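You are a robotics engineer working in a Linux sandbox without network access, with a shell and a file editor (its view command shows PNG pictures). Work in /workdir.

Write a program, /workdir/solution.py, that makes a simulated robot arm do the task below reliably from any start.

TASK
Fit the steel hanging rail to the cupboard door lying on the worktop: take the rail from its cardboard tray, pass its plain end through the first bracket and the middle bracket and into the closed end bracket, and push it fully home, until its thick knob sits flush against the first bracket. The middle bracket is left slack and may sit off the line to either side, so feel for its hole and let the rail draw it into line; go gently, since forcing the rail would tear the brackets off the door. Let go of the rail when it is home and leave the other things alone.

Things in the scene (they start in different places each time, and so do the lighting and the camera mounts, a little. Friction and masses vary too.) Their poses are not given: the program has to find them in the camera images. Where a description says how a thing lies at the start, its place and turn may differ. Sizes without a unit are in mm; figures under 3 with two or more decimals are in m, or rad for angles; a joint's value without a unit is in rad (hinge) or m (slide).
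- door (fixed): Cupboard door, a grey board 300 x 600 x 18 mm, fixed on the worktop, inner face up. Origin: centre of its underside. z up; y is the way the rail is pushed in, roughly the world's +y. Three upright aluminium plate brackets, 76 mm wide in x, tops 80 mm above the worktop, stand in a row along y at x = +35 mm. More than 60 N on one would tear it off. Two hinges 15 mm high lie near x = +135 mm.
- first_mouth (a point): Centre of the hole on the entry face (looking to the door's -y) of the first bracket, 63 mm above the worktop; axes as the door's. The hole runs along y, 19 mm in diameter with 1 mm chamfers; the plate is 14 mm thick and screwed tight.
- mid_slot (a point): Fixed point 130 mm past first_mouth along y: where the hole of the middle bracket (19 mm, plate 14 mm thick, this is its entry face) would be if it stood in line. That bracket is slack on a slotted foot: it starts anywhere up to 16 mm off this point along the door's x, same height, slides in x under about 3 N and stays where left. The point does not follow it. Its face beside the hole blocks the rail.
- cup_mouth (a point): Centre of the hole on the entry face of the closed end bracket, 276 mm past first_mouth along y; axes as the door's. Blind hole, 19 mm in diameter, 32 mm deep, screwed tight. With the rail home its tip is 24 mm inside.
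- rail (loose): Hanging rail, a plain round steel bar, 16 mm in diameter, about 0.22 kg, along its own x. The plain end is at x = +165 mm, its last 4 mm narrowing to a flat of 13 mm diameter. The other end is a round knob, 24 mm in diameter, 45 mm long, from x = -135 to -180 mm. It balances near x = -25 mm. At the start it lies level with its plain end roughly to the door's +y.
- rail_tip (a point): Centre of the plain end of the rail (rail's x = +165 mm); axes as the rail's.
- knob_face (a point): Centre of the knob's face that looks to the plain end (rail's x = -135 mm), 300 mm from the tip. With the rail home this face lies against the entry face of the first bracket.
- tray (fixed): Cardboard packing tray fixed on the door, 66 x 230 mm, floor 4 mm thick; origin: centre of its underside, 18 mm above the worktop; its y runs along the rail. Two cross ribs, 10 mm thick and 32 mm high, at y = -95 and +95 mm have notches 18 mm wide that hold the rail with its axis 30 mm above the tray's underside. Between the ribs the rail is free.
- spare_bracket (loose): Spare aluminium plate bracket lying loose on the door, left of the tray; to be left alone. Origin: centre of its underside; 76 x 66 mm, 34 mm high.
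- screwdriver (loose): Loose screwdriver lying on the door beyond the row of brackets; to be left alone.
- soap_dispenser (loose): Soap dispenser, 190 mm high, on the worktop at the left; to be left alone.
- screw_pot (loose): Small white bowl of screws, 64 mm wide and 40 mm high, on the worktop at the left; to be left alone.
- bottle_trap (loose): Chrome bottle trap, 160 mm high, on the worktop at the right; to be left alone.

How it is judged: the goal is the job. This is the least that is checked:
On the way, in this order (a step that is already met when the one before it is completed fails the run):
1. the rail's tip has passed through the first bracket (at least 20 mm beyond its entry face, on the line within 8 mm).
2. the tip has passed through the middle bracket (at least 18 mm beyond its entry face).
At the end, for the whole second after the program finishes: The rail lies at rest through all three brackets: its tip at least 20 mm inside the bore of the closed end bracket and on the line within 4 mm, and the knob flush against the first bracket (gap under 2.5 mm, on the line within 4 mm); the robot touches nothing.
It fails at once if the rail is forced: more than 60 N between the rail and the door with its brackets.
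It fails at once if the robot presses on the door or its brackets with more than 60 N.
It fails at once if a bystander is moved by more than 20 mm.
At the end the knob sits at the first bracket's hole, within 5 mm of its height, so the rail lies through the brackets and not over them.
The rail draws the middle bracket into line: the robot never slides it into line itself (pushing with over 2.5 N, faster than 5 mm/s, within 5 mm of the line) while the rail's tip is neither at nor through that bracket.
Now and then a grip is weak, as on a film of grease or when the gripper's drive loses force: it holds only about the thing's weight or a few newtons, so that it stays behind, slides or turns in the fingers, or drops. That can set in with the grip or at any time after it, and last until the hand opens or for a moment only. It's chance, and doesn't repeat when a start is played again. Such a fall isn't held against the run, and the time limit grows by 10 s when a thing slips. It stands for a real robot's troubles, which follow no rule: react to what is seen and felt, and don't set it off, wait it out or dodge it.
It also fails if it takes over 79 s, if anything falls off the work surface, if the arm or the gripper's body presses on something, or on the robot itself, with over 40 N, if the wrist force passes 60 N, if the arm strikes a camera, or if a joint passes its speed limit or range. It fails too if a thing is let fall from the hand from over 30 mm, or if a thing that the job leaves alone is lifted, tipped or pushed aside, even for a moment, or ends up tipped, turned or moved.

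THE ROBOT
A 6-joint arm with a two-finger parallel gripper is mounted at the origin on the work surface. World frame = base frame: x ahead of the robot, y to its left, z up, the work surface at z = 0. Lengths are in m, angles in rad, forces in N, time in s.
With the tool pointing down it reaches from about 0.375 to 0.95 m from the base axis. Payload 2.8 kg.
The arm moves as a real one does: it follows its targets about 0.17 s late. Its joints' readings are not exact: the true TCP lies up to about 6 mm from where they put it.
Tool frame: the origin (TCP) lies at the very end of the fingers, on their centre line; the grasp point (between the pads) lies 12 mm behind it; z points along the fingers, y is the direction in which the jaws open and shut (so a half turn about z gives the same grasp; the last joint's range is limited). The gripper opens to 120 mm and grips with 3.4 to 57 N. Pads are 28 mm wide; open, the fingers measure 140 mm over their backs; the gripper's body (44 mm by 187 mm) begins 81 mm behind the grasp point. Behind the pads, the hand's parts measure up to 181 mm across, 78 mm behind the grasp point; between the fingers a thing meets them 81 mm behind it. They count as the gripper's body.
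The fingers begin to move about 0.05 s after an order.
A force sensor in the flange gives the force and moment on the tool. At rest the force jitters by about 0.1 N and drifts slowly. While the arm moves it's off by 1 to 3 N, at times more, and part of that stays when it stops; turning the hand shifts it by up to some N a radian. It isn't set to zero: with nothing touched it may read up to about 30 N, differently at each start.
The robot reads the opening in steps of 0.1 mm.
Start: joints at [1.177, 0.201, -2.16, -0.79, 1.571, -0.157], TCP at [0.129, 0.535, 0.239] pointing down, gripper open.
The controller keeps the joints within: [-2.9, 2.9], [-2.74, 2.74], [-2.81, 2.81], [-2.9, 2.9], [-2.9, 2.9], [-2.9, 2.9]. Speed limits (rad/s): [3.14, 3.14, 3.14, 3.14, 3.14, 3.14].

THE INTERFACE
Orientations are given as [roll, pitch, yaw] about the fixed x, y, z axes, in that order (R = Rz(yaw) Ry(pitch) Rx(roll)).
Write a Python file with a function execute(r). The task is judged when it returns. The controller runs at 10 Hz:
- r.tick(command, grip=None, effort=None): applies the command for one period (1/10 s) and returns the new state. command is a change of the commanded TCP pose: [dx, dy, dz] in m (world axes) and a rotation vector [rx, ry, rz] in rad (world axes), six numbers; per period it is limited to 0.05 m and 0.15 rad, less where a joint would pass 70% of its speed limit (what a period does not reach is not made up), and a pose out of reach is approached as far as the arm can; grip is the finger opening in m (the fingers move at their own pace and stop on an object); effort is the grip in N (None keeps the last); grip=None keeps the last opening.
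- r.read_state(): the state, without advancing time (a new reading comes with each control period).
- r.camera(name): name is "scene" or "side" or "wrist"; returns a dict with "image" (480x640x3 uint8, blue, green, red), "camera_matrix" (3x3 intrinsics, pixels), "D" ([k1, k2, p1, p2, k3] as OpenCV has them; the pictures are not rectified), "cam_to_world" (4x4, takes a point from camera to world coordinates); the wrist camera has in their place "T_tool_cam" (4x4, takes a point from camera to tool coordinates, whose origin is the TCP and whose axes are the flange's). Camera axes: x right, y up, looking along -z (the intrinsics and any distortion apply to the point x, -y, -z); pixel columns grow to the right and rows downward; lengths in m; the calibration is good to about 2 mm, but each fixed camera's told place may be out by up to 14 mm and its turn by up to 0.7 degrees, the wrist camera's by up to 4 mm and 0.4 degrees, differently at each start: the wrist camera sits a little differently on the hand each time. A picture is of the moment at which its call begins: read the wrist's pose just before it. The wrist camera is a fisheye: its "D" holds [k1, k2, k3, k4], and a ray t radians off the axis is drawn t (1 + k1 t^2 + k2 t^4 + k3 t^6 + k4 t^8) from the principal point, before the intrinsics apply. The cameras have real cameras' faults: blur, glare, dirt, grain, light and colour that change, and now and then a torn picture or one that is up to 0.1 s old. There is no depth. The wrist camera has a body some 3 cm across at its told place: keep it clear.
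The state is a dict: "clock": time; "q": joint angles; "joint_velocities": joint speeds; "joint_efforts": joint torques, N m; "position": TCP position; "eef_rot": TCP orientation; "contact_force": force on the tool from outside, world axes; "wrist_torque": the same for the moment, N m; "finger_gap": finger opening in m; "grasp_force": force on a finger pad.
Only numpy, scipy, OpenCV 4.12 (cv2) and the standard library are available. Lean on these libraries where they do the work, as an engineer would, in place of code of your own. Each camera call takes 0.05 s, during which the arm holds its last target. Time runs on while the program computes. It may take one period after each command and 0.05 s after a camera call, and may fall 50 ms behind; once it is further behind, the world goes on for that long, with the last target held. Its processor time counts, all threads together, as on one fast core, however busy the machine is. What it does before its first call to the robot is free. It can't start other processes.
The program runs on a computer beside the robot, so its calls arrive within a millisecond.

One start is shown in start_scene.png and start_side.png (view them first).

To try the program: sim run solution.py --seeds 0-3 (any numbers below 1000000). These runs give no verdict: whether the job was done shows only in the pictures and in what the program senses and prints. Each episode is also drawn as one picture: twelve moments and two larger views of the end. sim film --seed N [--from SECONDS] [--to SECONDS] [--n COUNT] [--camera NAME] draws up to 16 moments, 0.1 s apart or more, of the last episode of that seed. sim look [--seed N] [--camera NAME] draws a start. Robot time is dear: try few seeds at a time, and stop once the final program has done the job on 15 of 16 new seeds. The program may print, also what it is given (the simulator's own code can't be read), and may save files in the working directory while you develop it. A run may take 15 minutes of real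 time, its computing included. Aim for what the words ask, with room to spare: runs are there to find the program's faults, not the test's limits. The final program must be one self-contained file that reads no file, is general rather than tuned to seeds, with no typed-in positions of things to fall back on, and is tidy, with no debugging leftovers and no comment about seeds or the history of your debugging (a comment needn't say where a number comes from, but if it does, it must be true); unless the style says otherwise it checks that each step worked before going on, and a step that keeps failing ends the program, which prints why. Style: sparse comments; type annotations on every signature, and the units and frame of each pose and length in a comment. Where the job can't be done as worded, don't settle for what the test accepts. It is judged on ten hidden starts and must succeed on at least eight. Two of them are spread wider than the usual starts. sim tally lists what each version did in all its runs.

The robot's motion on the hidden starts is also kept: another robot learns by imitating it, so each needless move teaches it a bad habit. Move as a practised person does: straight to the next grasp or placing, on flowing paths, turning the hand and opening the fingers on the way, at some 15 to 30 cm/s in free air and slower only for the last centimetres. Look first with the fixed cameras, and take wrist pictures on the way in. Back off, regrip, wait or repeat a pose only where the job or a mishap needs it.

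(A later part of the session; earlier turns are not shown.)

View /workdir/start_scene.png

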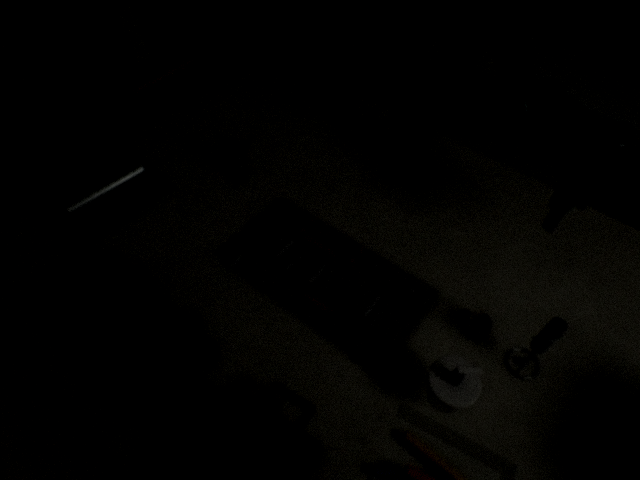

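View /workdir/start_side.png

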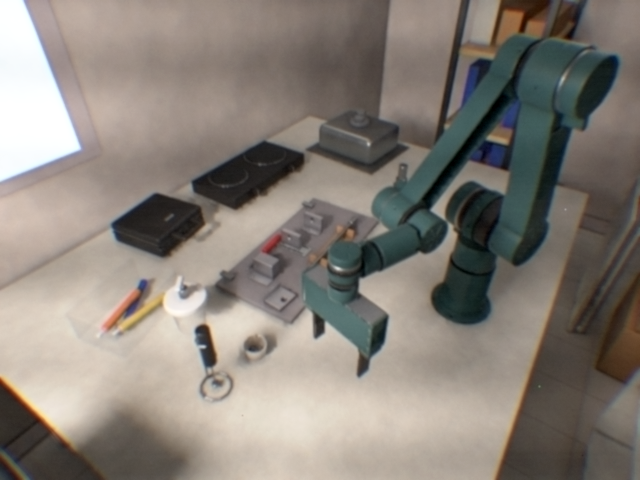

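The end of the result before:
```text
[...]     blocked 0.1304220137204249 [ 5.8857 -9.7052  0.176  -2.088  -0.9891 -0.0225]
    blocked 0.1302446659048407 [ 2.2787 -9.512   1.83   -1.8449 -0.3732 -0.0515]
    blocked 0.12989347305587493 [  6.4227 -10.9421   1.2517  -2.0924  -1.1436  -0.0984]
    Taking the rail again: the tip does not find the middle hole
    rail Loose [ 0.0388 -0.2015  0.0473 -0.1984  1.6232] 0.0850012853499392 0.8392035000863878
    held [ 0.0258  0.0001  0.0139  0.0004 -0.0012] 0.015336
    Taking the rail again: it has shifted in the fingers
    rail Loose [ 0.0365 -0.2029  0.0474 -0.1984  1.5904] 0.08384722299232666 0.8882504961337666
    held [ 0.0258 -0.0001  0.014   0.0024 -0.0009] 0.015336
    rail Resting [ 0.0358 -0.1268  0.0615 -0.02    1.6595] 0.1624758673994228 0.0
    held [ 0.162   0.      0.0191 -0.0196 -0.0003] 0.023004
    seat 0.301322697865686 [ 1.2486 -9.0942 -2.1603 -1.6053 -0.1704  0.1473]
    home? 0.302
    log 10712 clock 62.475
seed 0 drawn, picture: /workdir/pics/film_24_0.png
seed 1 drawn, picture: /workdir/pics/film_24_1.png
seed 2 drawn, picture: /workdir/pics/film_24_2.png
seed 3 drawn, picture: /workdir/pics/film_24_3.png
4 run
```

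```bash
cd /workdir; python3 show.py 10694 4.2 6.2 | cut -c1-190; sim film --seed 0 --from 4.8 --to 9.5 --n 16 --camera wrist;  sim film --seed 1 --from 6 --to 44 --n 16 --camera side; ls -t pics | head -3
```

```text
4.26 tip [-121.0  213.5  -30.3] hand [-117.1   48.5  -30.1] tgt [-117.3   49.6  -30.2] pitch [0.9 1.1] F [ 0.8 -0.3  2.1] M [-10.5  -0.1   4.1] gap 15.3 35.1
4.36 tip [-120.9  213.5  -30.3] hand [-117.0   48.5  -30.2] tgt [-117.3   49.6  -30.2] pitch [1.0 1.1] F [-0.2 -0.0  3.9] M [-8.4 22.2  1.7] gap 15.3 35.0
      look True [74.4 84.6  0.1] [598.8  10.3  61.0] [-8.9  3.7 26.9] slide 10.75 rest (array([ -82.8,  -50.5,   48.0,   -0.0, 1595.8]), 8, 1.0)
== carry
4.51 tip [-120.8  213.1  -31.7] hand [-116.9   48.2  -31.2] tgt [-117.3   49.2  -28.6] pitch [2.7 2.8] F [0.8 0.6 2.9] M [-8.9  3.0  5.9] gap 15.6 16.0
4.61 tip [-120.9  213.1  -31.6] hand [-117.0   48.2  -31.1] tgt [-117.3   47.6  -20.9] pitch [2.6 2.8] F [1.5 0.1 0.9] M [-8.5 -5.8  2.9] gap 15.6 15.5
4.71 tip [-121.0  213.1  -27.4] hand [-116.7   48.1  -27.0] tgt [-117.1   42.0  -13.0] pitch [2.5 2.8] F [ 0.2 -0.4 -0.7] M [-8.2 18.2  2.2] gap 15.6 15.5
      look True [67.1 82.2  2.0] [598.9  10.5  60.6] [-7.1  4.6 26.6] slide 10.75 rest None
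4.86 tip [-121.8  235.4   -0.2] hand [-116.0   44.1  -16.0] tgt [-116.8   31.7   -8.6] pitch [4.6 3.9] F [-3.9  1.3  2.2] M [  0.5 105.8   3.2] gap 15.2 15.3
4.96 tip [-121.4  227.7    5.7] hand [-115.3   36.4   -9.6] tgt [-115.8   15.9   -8.1] pitch [7.2 3.5] F [-17.3   0.7  22.3] M [  3.4 348.6   6.1] gap 6.2 13.6
5.06 tip [-118.5  217.1    8.4] hand [-113.1   25.7   -7.2] tgt [-115.3   36.4   -9.6] pitch [5.5 3.5] F [-1.8 -0.2  7.1] M [13.0 24.0  0.1] gap 0.7 3.9
== recover
== open
5.16 tip [-118.8  217.6    7.4] hand [-113.5   26.2   -7.4] tgt [-115.3   36.4   -9.6] pitch [9.5 3.5] F [-0.5 -3.8  5.9] M [-70.4  12.6   1.7] gap 6.7 2.2
5.26 tip [-120.7  222.8    6.7] hand [-115.5   31.4   -8.8] tgt [-115.3   36.4   -9.6] pitch [5.9 3.5] F [-0.3 -0.8  0.8] M [-16.9   9.0   0.0] gap 31.4 0.0
5.36 tip [-120.8  224.9    6.8] hand [-115.5   33.6   -8.8] tgt [-115.3   36.4   -9.6] pitch [5.4 3.5] F [-0.7  0.3  0.8] M [-11.8   5.6   1.2] gap 42.5 0.0
      look True [72.9 85.1 -0.8] [598.6  10.4  60.3] [-6.6  4.2 27.1] slide 10.75 rest (array([ -82.8,  -51.5,   48.0,   -0.0, 1595.8]), 1, 1.0)
5.51 tip [-120.0  200.1   -9.8] hand [-115.6   35.1   -8.8] tgt [-115.6   39.2   -9.6] pitch [5.9 3.1] F [-0.9 -0.3  1.0] M [-13.4   2.2  -0.8] gap 43.9 0.0
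5.61 tip [-119.3  201.8   -9.5] hand [-114.9   36.9   -8.5] tgt [-116.5   44.7  -13.2] pitch [6.2 1.3] F [ 0.0 -0.2  1.4] M [-14.1   0.5  -0.4] gap 44.0 0.0
5.71 tip [-121.1  206.3  -12.7] hand [-116.7   41.3  -12.2] tgt [-117.1   47.9  -21.6] pitch [2.9 0.2] F [ 1.1 -0.8  1.4] M [-10.7   5.6   0.2] gap 44.0 0.0
      look True [68.2 84.9  1.2] [598.6  10.1  60.2] [-6.7  3.9 27.6] slide 10.75 rest (array([ -82.8,  -51.5,   48.0,   -0.0, 1595.8]), 2, 1.0)
5.86 tip [-122.2  211.7  -20.7] hand [-118.0   46.7  -20.6] tgt [-117.2   48.7  -27.8] pitch [ 0.7 -0.0] F [-0.4 -0.9  1.1] M [-10.0   3.8   0.5] gap 44.0 0.0
5.96 tip [-121.7  212.7  -25.5] hand [-117.6   47.8  -25.4] tgt [-117.2   48.5  -30.0] pitch [ 0.4 -0.0] F [-0.3  0.8  0.8] M [-10.1  -0.4   1.3] gap 44.0 0.0
== close
6.06 tip [-122.0  213.0  -29.3] hand [-117.9   48.1  -29.3] tgt [-117.2   48.5  -30.0] pitch [ 0.0 -0.0] F [0.0 0.1 1.3] M [-11.7   1.7   1.5] gap 44.0 0.0
6.16 tip [-121.7  213.1  -30.4] hand [-117.6   48.1  -30.4] tgt [-117.2   48.5  -30.0] pitch [ 0.0 -0.0] F [0.4 0.7 1.1] M [-12.4   1.4   1.3] gap 37.8 0.0
picture: /workdir/pics/part_0_0.png
picture: /workdir/pics/part_1_1.png
part_1_1.png
part_0_0.png
film_24_3.png
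```

View /workdir/pics/part_0_0.png

View /workdir/pics/part_1_1.png

```bash
cd /workdir; python3 show.py 10712 4.3 19 | cut -c1-200 | awk 'NR%2==0 || /==/'; sim film --seed 1 --from 6 --to 21 --n 16 --camera wrist
```

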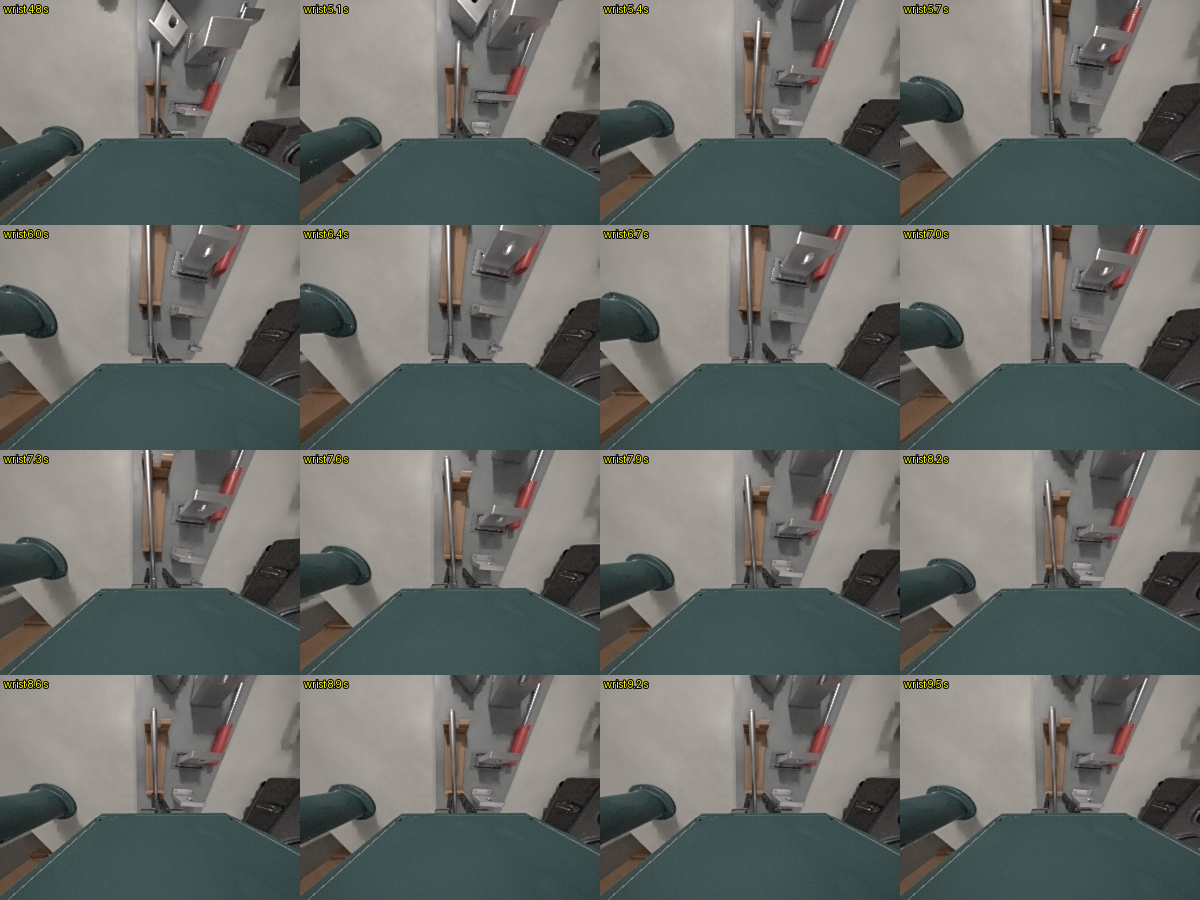

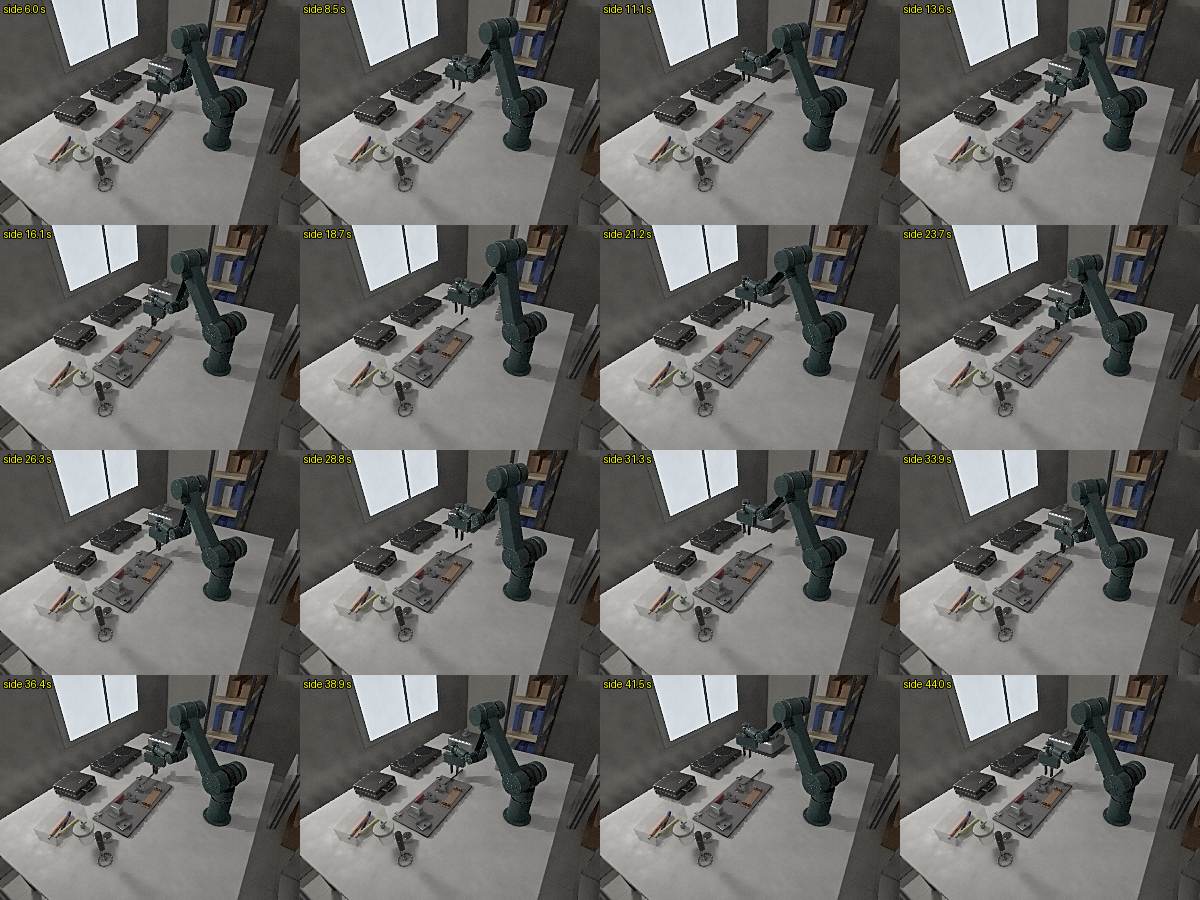

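```text
4.31 tip [-116.7  241.2  -17.8] hand [-123.2   76.3  -18.3] tgt [-120.8   75.3  -28.4] pitch [-3.1 -0.4] F [-0.7 -1.0 -0.5] M [-0.5  3.7  0.5] gap 44.0 0.0
      look True [70.9 80.2 -0.9] [685.5 -98.8  59.3] [ -8.6  11.9 144.0] slide -12.5 rest (array([ -84.6,  -25.7,   48.0,   -0.0, 1538.1]), 6, 1.0)
== close
4.56 tip [-115.4  239.1  -29.8] hand [-121.1   74.2  -29.8] tgt [-120.6   74.5  -30.8] pitch [0.2 1.0] F [-0.8 -0.4 -0.4] M [-2.2  1.7 -0.2] gap 44.0 0.0
4.76 tip [-115.0  238.9  -30.9] hand [-120.6   74.0  -30.8] tgt [-120.6   74.5  -30.8] pitch [0.9 1.0] F [-0.9  0.3  0.1] M [1.7 1.9 2.5] gap 15.3 35.1
      look True [76.9 82.0  0.0] [685.5 -98.3  60.1] [ -7.4  12.6 143.7] slide -12.750000000000002 rest (array([ -84.8,  -26.0,   48.0,   -0.0, 1538.6]), 7, 1.0)
== carry
5.01 tip [-114.9  238.2  -32.3] hand [-120.5   73.3  -31.9] tgt [-120.6   73.8  -29.3] pitch [2.1 2.1] F [-0.7 -0.2 -0.0] M [ 0.4 -2.2  0.7] gap 15.3 35.0
5.21 tip [-115.3  238.0  -28.8] hand [-120.6   73.1  -28.6] tgt [-120.8   67.5  -14.4] pitch [1.8 2.1] F [-1.1 -0.1 -2.1] M [4.6 1.8 0.0] gap 15.3 35.0
5.36 tip [-113.0  258.4   -0.9] hand [-119.0   67.7  -17.3] tgt [-121.1   58.2   -9.9] pitch [4.1 2.6] F [ 0.4  0.1 -0.4] M [ 4.1 -0.7 -1.1] gap 15.3 35.0
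5.56 tip [-116.4  241.9    5.2] hand [-122.4   51.3  -11.6] tgt [-118.9   26.3   -8.9] pitch [1.7 2.3] F [ 0.5  0.2 -1.1] M [ 4.9  4.6 -0.2] gap 15.3 35.0
5.71 tip [-114.7  220.7    8.8] hand [-119.2   30.0   -7.8] tgt [-114.0    4.5   -8.6] pitch [3.1 2.3] F [-0.6  1.7  1.4] M [2.3 0.6 0.2] gap 15.3 35.0
== recover
6.01 tip [-109.5  165.8   10.8] hand [-104.5  -24.9   -5.2] tgt [-101.0  -41.2   -9.4] pitch [6.2 2.2] F [-1.5 -0.1 -1.4] M [-1.0 -3.9  0.7] gap 0.4 0.0
== open
6.11 tip [-108.8  153.9   10.3] hand [-101.6  -36.7   -5.6] tgt [-101.0  -41.2   -9.4] pitch [6.6 2.2] F [ 0.0 -0.9  0.6] M [-6.1 -2.3 -0.3] gap 6.7 0.0
6.31 tip [-109.2  148.9    8.4] hand [-100.4  -41.6   -7.8] tgt [-101.0  -41.2   -9.4] pitch [4.8 2.2] F [ 0.1 -0.2  2.5] M [-5.8 -0.8 -0.6] gap 42.5 1.2
6.46 tip [-107.8  123.5   -9.5] hand [-100.3  -41.4   -8.6] tgt [-100.1  -38.4   -8.5] pitch [5.4 3.6] F [-0.8 -0.8  2.6] M [-12.6  20.6   2.0] gap 43.9 1.3
6.66 tip [-106.5  124.5  -10.1] hand [-100.7  -40.4   -8.6] tgt [-103.5  -17.4   -8.7] pitch [8.7 3.0] F [-0.5 -4.5  4.4] M [-91.7  21.5   8.4] gap 44.0 2.2
6.81 tip [-110.1  139.9  -13.7] hand [-105.2  -25.1  -12.8] tgt [-106.3   -2.3   -9.3] pitch [5.8 3.1] F [-1.2 -4.7  3.4] M [-89.4  31.4  11.3] gap 44.0 2.3
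7.01 tip [-111.1  159.4  -13.9] hand [-108.2   -5.5  -11.3] tgt [-106.5  -16.6  -11.7] pitch [15.9  2.5] F [-8.3 -6.4 15.9] M [-154.3  220.3   14.2] gap 44.0 8.7
== close
7.11 tip [-111.0  160.8  -13.2] hand [-108.6   -4.2  -13.2] tgt [-106.5  -16.6  -11.7] pitch [0.1 2.5] F [-1.4  1.3  4.5] M [51.2 37.4 -6.2] gap 44.0 2.8
7.31 tip [-114.3  150.9  -15.3] hand [-111.6  -14.0  -14.5] tgt [-106.5  -16.6  -11.7] pitch [5.2 2.5] F [-15.1  -1.1   4.7] M [-10.4 311.8  21.0] gap 24.6 31.5
      look True [77.3 83.5  0.5] [684.9 -98.5  59.0] [ -3.5  13.0 144.5] slide -12.25 rest (array([ -86.7,  -86.0,   48.0,   -0.0, 1538.6]), 3, 0.62)
== recover
== open
7.66 tip [-109.8  150.1  -13.2] hand [-107.6  -14.9  -12.7] tgt [-106.8  -16.3  -11.9] pitch [2.9 3.3] F [-0.5 -1.0 -0.6] M [-3.2 -0.7  0.2] gap 42.3 0.0
== survey
7.91 tip [-109.8  149.6  -13.1] hand [-107.6  -15.4  -12.7] tgt [-106.9  -16.2   -2.1] pitch [2.3 3.5] F [-0.3 -0.7  0.0] M [-3.2 -3.1  0.0] gap 44.0 0.0
8.11 tip [-109.3  148.4    1.2] hand [-107.1  -16.6    1.6] tgt [-108.4  -16.6   26.7] pitch [2.3 3.4] F [-0.2 -1.2 -0.1] M [-1.0  0.9 -1.5] gap 44.0 0.0
8.31 tip [-109.1  145.7   36.2] hand [-106.9  -19.3   37.2] tgt [-116.0  -18.8   68.6] pitch [5.8 2.6] F [-0.6 -0.5 -0.0] M [-0.2 -0.9 -2.3] gap 44.0 0.0
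8.51 tip [-117.6  142.9   75.1] hand [-115.3  -22.1   76.1] tgt [-129.3  -22.6   95.9] pitch [6.5 1.3] F [ 0.7 -0.8 -0.5] M [-1.2  0.2 -0.7] gap 44.0 0.0
8.71 tip [-130.8  139.2   98.9] hand [-128.5  -25.7   99.8] tgt [-140.3  -25.8  106.0] pitch [5.7 0.2] F [ 0.2 -0.1 -0.6] M [-0.7  1.6  1.0] gap 44.0 0.0
8.91 tip [-141.6  138.2  105.7] hand [-139.3  -26.8  105.9] tgt [-141.9  -26.3  107.0] pitch [1.6 0.0] F [-0.6 -0.5 -0.9] M [-0.3  4.6  0.4] gap 44.0 0.0
9.06 tip [-142.8  138.2  107.2] hand [-140.5  -26.8  107.3] tgt [-138.8  -26.2  108.0] pitch [0.6 0.3] F [-0.1 -0.1 -0.9] M [-1.6  1.9 -0.5] gap 44.0 0.0
9.26 tip [-140.1  137.4  107.9] hand [-138.2  -27.6  107.8] tgt [-119.3  -25.9  107.7] pitch [-0.4  0.2] F [-2.4 -0.4 -0.5] M [-2.3  9.6 -1.5] gap 44.0 0.0
9.46 tip [-115.2  136.9  108.2] hand [-113.2  -28.1  108.2] tgt [-89.5 -25.5 107.3] pitch [0.4 0.1] F [-1.4 -0.8 -0.3] M [-0.6  1.5  0.7] gap 44.0 0.0
9.66 tip [-90.0 137.5 107.5] hand [-87.9 -27.5 107.5] tgt [-73.9 -25.3 107.0] pitch [0.1 0.0] F [-0.7 -0.4 -0.2] M [-2.0 -1.5  0.6] gap 44.0 0.0
9.86 tip [-77.4 138.7 106.7] hand [-75.0 -26.3 106.6] tgt [-71.9 -25.2 107.0] pitch [-0.1  0.0] F [-1.0 -0.5 -0.8] M [-0.7 -2.3 -1.0] gap 44.0 0.0
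10.01 tip [-75.1 139.7 106.1] hand [-72.6 -25.2 106.0] tgt [-69.2 -24.7 106.6] pitch [-0.2  0.0] F [-1.0 -0.7 -0.2] M [-1.2  1.2 -0.1] gap 44.0 0.0
10.21 tip [-67.7 139.9 106.2] hand [-65.2 -25.1 106.2] tgt [-49.6 -24.5 106.7] pitch [-0.0  0.0] F [-1.5 -0.6 -0.7] M [-2.4  6.3  0.3] gap 44.0 0.0
10.41 tip [-44.3 139.9 106.2] hand [-41.8 -25.0 106.2] tgt [-19.6 -24.3 106.9] pitch [0.1 0.0] F [-1.3 -0.1 -1.7] M [0.3 1.7 1.1] gap 44.0 0.0
10.61 tip [-19.0 140.4 105.9] hand [-16.4 -24.5 105.9] tgt [ -3.9 -24.2 107.0] pitch [-0.5  0.0] F [-0.4 -1.2 -1.1] M [-0.1 -2.9 -0.2] gap 44.0 0.0
10.81 tip [ -6.9 140.6 106.0] hand [ -4.4 -24.3 105.9] tgt [ -1.9 -24.2 107.0] pitch [-0.5  0.0] F [-0.7 -0.3 -0.6] M [-1.1 -1.9  0.2] gap 44.0 0.0
11.28 tip [ -4.6 141.1 106.7] hand [ -2.2 -23.9 106.6] tgt [ -3.9 -22.1 107.1] pitch [-0.4  1.4] F [-0.8 -0.5 -0.8] M [-2.0  1.1  0.9] gap 44.0 0.0
11.48 tip [-10.5 145.5 103.4] hand [ -6.7 -19.4 103.1] tgt [-19.1 -10.4 106.6] pitch [-2.1 14.3] F [-1.2 -0.2 -2.1] M [-1.6 -5.6 -1.2] gap 44.0 0.0
11.63 tip [-23.3 153.5 102.2] hand [-16.6 -11.4 103.6] tgt [-30.0  -1.8 105.5] pitch [ 8.4 21.8] F [ 0.2 -1.2 -0.1] M [ 0.3 -5.3 -0.5] gap 44.0 0.0
11.83 tip [-47.1 166.6  99.7] hand [-34.7   2.1 103.5] tgt [-52.3  15.2 102.1] pitch [22.9 37.3] F [-0.1 -0.6 -1.6] M [0.1 0.3 0.6] gap 44.0 0.0
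11.98 tip [-65.5 177.4  95.7] hand [-49.0  13.3 100.9] tgt [-63.6  23.7  99.0] pitch [31.4 44.2] F [ 0.6 -0.1 -1.6] M [ 1.9 -1.4 -0.3] gap 44.0 0.0
12.18 tip [-90.1 190.6  89.1] hand [-67.5  27.3  96.7] tgt [-85.2  40.2  91.2] pitch [45.8 59.3] F [-1.1 -1.3  0.3] M [3.0 2.6 0.0] gap 44.0 0.0
12.33 tip [-108.3  200.6   82.2] hand [-81.5  38.0  91.0] tgt [-95.7  48.4  85.5] pitch [53.8 66.4] F [ 0.0 -1.3 -0.4] M [ 5.7  0.8 -0.5] gap 44.0 0.0
12.53 tip [-131.1  213.0   71.0] hand [-98.8  51.6  82.2] tgt [-115.4   63.8   70.9] pitch [68.4 80.7] F [-0.4 -1.1  0.2] M [4.9 0.8 0.9] gap 44.0 0.0
12.68 tip [-146.5  221.3   62.8] hand [-110.4   60.9   75.8] tgt [-124.0   70.1   61.4] pitch [79.0 86.8] F [-0.6 -0.3 -0.5] M [4.8 6.7 1.1] gap 44.0 0.0
12.88 tip [-164.1  230.8   46.0] hand [-123.6   71.6   61.5] tgt [-138.5   81.2   38.5] pitch [94.0 98.0] F [-0.1 -0.1 -0.9] M [7.3 4.0 1.8] gap 44.0 0.0
13.03 tip [-176.4  237.3   29.5] hand [-133.0   78.9   45.7] tgt [-143.6   85.5   25.4] pitch [ 98.2 103.3] F [-0.7 -0.3 -0.4] M [8.8 9.0 0.5] gap 44.0 0.0
13.23 tip [-186.3  242.9    6.2] hand [-140.6   85.4   24.3] tgt [-150.6   90.8   -3.0] pitch [110.0 110.7] F [-1.9 -1.3 -0.3] M [9.0 5.1 2.1] gap 44.0 0.0
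13.38 tip [-195.8  245.5  -13.4] hand [-148.7   88.5    5.1] tgt [-154.0   91.5  -17.7] pitch [112.5 119.7] F [-0.7 -1.3  0.2] M [ 9.9 10.1  0.6] gap 44.0 0.0
13.58 tip [-199.0  247.4  -38.1] hand [-151.0   90.9  -17.8] tgt [-153.5   92.0  -34.7] pitch [123.7 129.3] F [-1.2 -0.6 -3.0] M [9.3 0.9 2.3] gap 44.0 0.0
13.73 tip [-203.9  248.2  -50.8] hand [-155.1   91.9  -30.8] tgt [-157.7   91.0  -38.0] pitch [121.6  87.8] F [-1.7 -1.0 -1.2] M [11.2  7.9  1.9] gap 44.0 0.0
== close
13.83 tip [-204.1  249.6  -51.6] hand [-154.9   93.1  -33.6] tgt [-157.7   91.0  -38.0] pitch [109.3  87.8] F [-0.1  0.1  0.0] M [14.1  3.1  0.5] gap 44.0 0.0
14.03 tip [-205.1  248.8  -51.4] hand [-155.4   92.2  -36.1] tgt [-157.7   91.0  -38.0] pitch [93.1 87.8] F [ 0.5 -0.4 -2.1] M [ -9.9 -69.4  75.0] gap 16.2 35.1
      look True [77.2 71.5  1.4] [686.7 -98.1  60.5] [ -8.8   9.5 144.7] slide -13.25 rest (array([-130.9,  -10.2,   26.5,   72.2, 1862.8]), 11, 0.91)
== carry
14.28 tip [-203.6  248.3  -50.3] hand [-153.9   91.7  -35.6] tgt [-157.7   90.3  -35.6] pitch [89.5 85.6] F [3.3 4.9 5.4] M [ 85.2 -81.0  65.1] gap 15.9 34.5
14.48 tip [-205.7  248.4  -47.1] hand [-155.8   91.6  -34.2] tgt [-157.6   90.1  -16.1] pitch [78.4 68.5] F [ 8.5  1.8 -4.9] M [  34.1 -182.3   91.5] gap 16.2 35.2
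14.63 tip [-212.8  270.4  -31.7] hand [-156.2   88.7  -22.3] tgt [-157.5   89.3    0.9] pitch [73.0 53.8] F [-1.4 -1.0 -4.0] M [-17.8  -4.5  -4.6] gap 15.3 34.8
14.78 tip [-212.0  269.9  -12.9] hand [-155.4   88.1   -6.1] tgt [-157.1   88.2   17.9] pitch [59.2 39.3] F [ 0.2 -1.5 -3.1] M [ -3.2 -11.7   2.7] gap 15.3 34.8
14.98 tip [-213.1  269.1   16.4] hand [-157.3   86.9   18.6] tgt [-156.0   84.0   39.6] pitch [34.6 21.1] F [-1.0 -0.3 -2.7] M [4.1 1.8 2.1] gap 15.3 34.8
15.13 tip [-215.1  266.8   31.5] hand [-158.4   84.9   31.6] tgt [-154.9   80.5   43.6] pitch [23.7 19.6] F [-0.5  0.5 -2.3] M [ 2.3 -1.8  1.1] gap 15.3 34.8
15.33 tip [-210.4  259.2   41.3] hand [-154.7   77.0   40.4] tgt [-147.1   62.7   44.6] pitch [18.3 18.8] F [-1.0  0.6 -3.3] M [5.9 2.0 1.0] gap 15.3 34.8
15.48 tip [-202.9  247.3   45.9] hand [-148.8   64.6   45.3] tgt [-139.9   47.3   45.6] pitch [19.9 18.7] F [-0.6  0.7 -2.7] M [5.0 3.1 1.1] gap 15.3 34.8
15.68 tip [-183.2  221.0   48.0] hand [-134.0   36.9   47.7] tgt [-119.2    6.0   45.0] pitch [21.8 18.5] F [ 0.1  0.7 -3.4] M [6.3 5.3 0.9] gap 15.3 34.8
15.83 tip [-165.3  195.5   48.6] hand [-120.5   10.3   48.5] tgt [-107.9  -15.9   45.2] pitch [22.7 18.6] F [-1.5  0.1 -3.2] M [1.3 4.2 0.4] gap 15.3 34.8
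16.03 tip [-140.1  160.5   47.3] hand [-102.3  -26.2   46.9] tgt [-86.0 -59.3  44.1] pitch [21.0 18.4] F [-2.5 -1.1 -4.4] M [2.2 0.4 0.6] gap 15.3 34.8
16.18 tip [-120.3  133.5   46.1] hand [-87.4 -54.1  45.7] tgt [-74.1 -80.9  43.3] pitch [21.4 18.4] F [-0.7 -1.4 -2.2] M [-1.5  6.5  1.0] gap 15.3 34.8
16.38 tip [-95.2  97.8  45.2] hand [-69.0 -90.9  44.5] tgt [ -52.6 -124.5   42.1] pitch [19.3 18.4] F [-1.1  0.1 -2.0] M [4.7 0.8 0.8] gap 15.3 34.8
16.53 tip [-76.1  70.3  44.5] hand [ -55.3 -119.1   44.0] tgt [ -41.5 -146.0   41.2] pitch [21.0 19.2] F [-1.6 -0.3 -3.0] M [-2.7  8.1  0.4] gap 15.3 34.8
16.73 tip [-50.3  34.2  41.9] hand [ -36.8 -155.8   41.1] tgt [ -20.8 -187.8   36.8] pitch [19.1 18.6] F [-0.4 -0.6 -2.8] M [ 2.1 -0.0  0.4] gap 15.3 34.8
16.88 tip [-32.9   7.7  39.2] hand [ -24.6 -182.7   38.7] tgt [ -12.8 -204.3   34.3] pitch [20.3 19.3] F [-1.1  0.3 -3.5] M [-3.3  8.0 -0.4] gap 15.3 34.8
17.03 tip [-22.6  -9.8  36.2] hand [ -17.0 -200.3   35.6] tgt [  -7.3 -217.0   30.9] pitch [20.5 19.6] F [-1.0 -0.0 -1.6] M [-3.6  6.8 -0.8] gap 15.3 34.8
17.23 tip [ -8.4 -30.4  29.5] hand [  -6.7 -221.0   28.9] tgt [  -1.2 -230.8   20.9] pitch [19.9 18.8] F [ 0.5 -1.3 -3.2] M [-4.3 -4.5 -1.2] gap 15.3 34.8
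17.38 tip [ -1.6 -38.5  22.2] hand [  -2.4 -229.0   21.4] tgt [  -0.6 -232.0   12.1] pitch [18.9 18.8] F [-1.2 -0.6 -2.5] M [-0.3  2.2 -0.0] gap 15.3 34.8
17.58 tip [ -1.6 -39.0   8.0] hand [  -2.8 -229.5    6.2] tgt [  -0.9 -223.9    0.1] pitch [14.0 18.5] F [-0.4 -0.1 -3.3] M [ 4.9  1.2 -0.7] gap 15.3 34.8
17.73 tip [  1.9 -41.9   3.6] hand [  -0.9 -232.4    3.3] tgt [  -0.8 -217.3   -1.3] pitch [21.7 18.3] F [ 0.2 -1.0 -1.8] M [-11.7  -2.0  -0.7] gap 15.3 34.8
== thread
17.83 tip [  1.1 -35.0   0.5] hand [  -1.5 -225.5   -0.3] tgt [  -0.9 -211.8   -0.8] pitch [18.9 18.3] F [-0.2  0.4 -2.2] M [-0.6 -1.5 -1.1] gap 15.3 34.8
17.98 tip [ -1.3 -23.0  -5.5] hand [  -3.3 -213.6   -7.6] tgt [  -1.3 -206.4   -1.1] pitch [12.4 17.9] F [-0.1 -1.1 -3.5] M [ 4.3 -1.9 -0.3] gap 15.3 34.8
      look True [65.8 84.9  0.7] [683.7 -98.3  58.3] [ -2.8  11.5 142.0] slide -12.25 rest None
18.33 tip [-0.2 -8.1 -0.7] hand [  -1.7 -198.6   -1.7] tgt [  -1.3 -192.3   -0.4] pitch [17.8 18.3] F [ 0.3 -0.4 -1.9] M [ 0.6  0.0 -0.4] gap 15.3 34.8
18.48 tip [ 0.0 -3.0 -0.1] hand [  -1.3 -193.5   -1.1] tgt [  -1.3 -189.3   -0.3] pitch [18.2 18.5] F [ 0.1 -0.9 -3.1] M [ 0.9 -2.1  0.1] gap 15.3 34.8
18.68 tip [-0.0  2.1  0.2] hand [  -1.3 -188.4   -0.8] tgt [  -1.2 -183.3   -0.2] pitch [18.5 18.4] F [-0.3 -0.2 -3.3] M [ 0.6 -0.2 -0.6] gap 15.3 34.8
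18.83 tip [-0.2  6.1  0.3] hand [  -1.4 -184.4   -0.6] tgt [  -1.3 -180.3   -0.1] pitch [18.7 18.5] F [ 0.6 -0.9 -2.8] M [ 1.4 -0.6 -1.3] gap 15.3 34.8
picture: /workdir/pics/part_2_1.png
```

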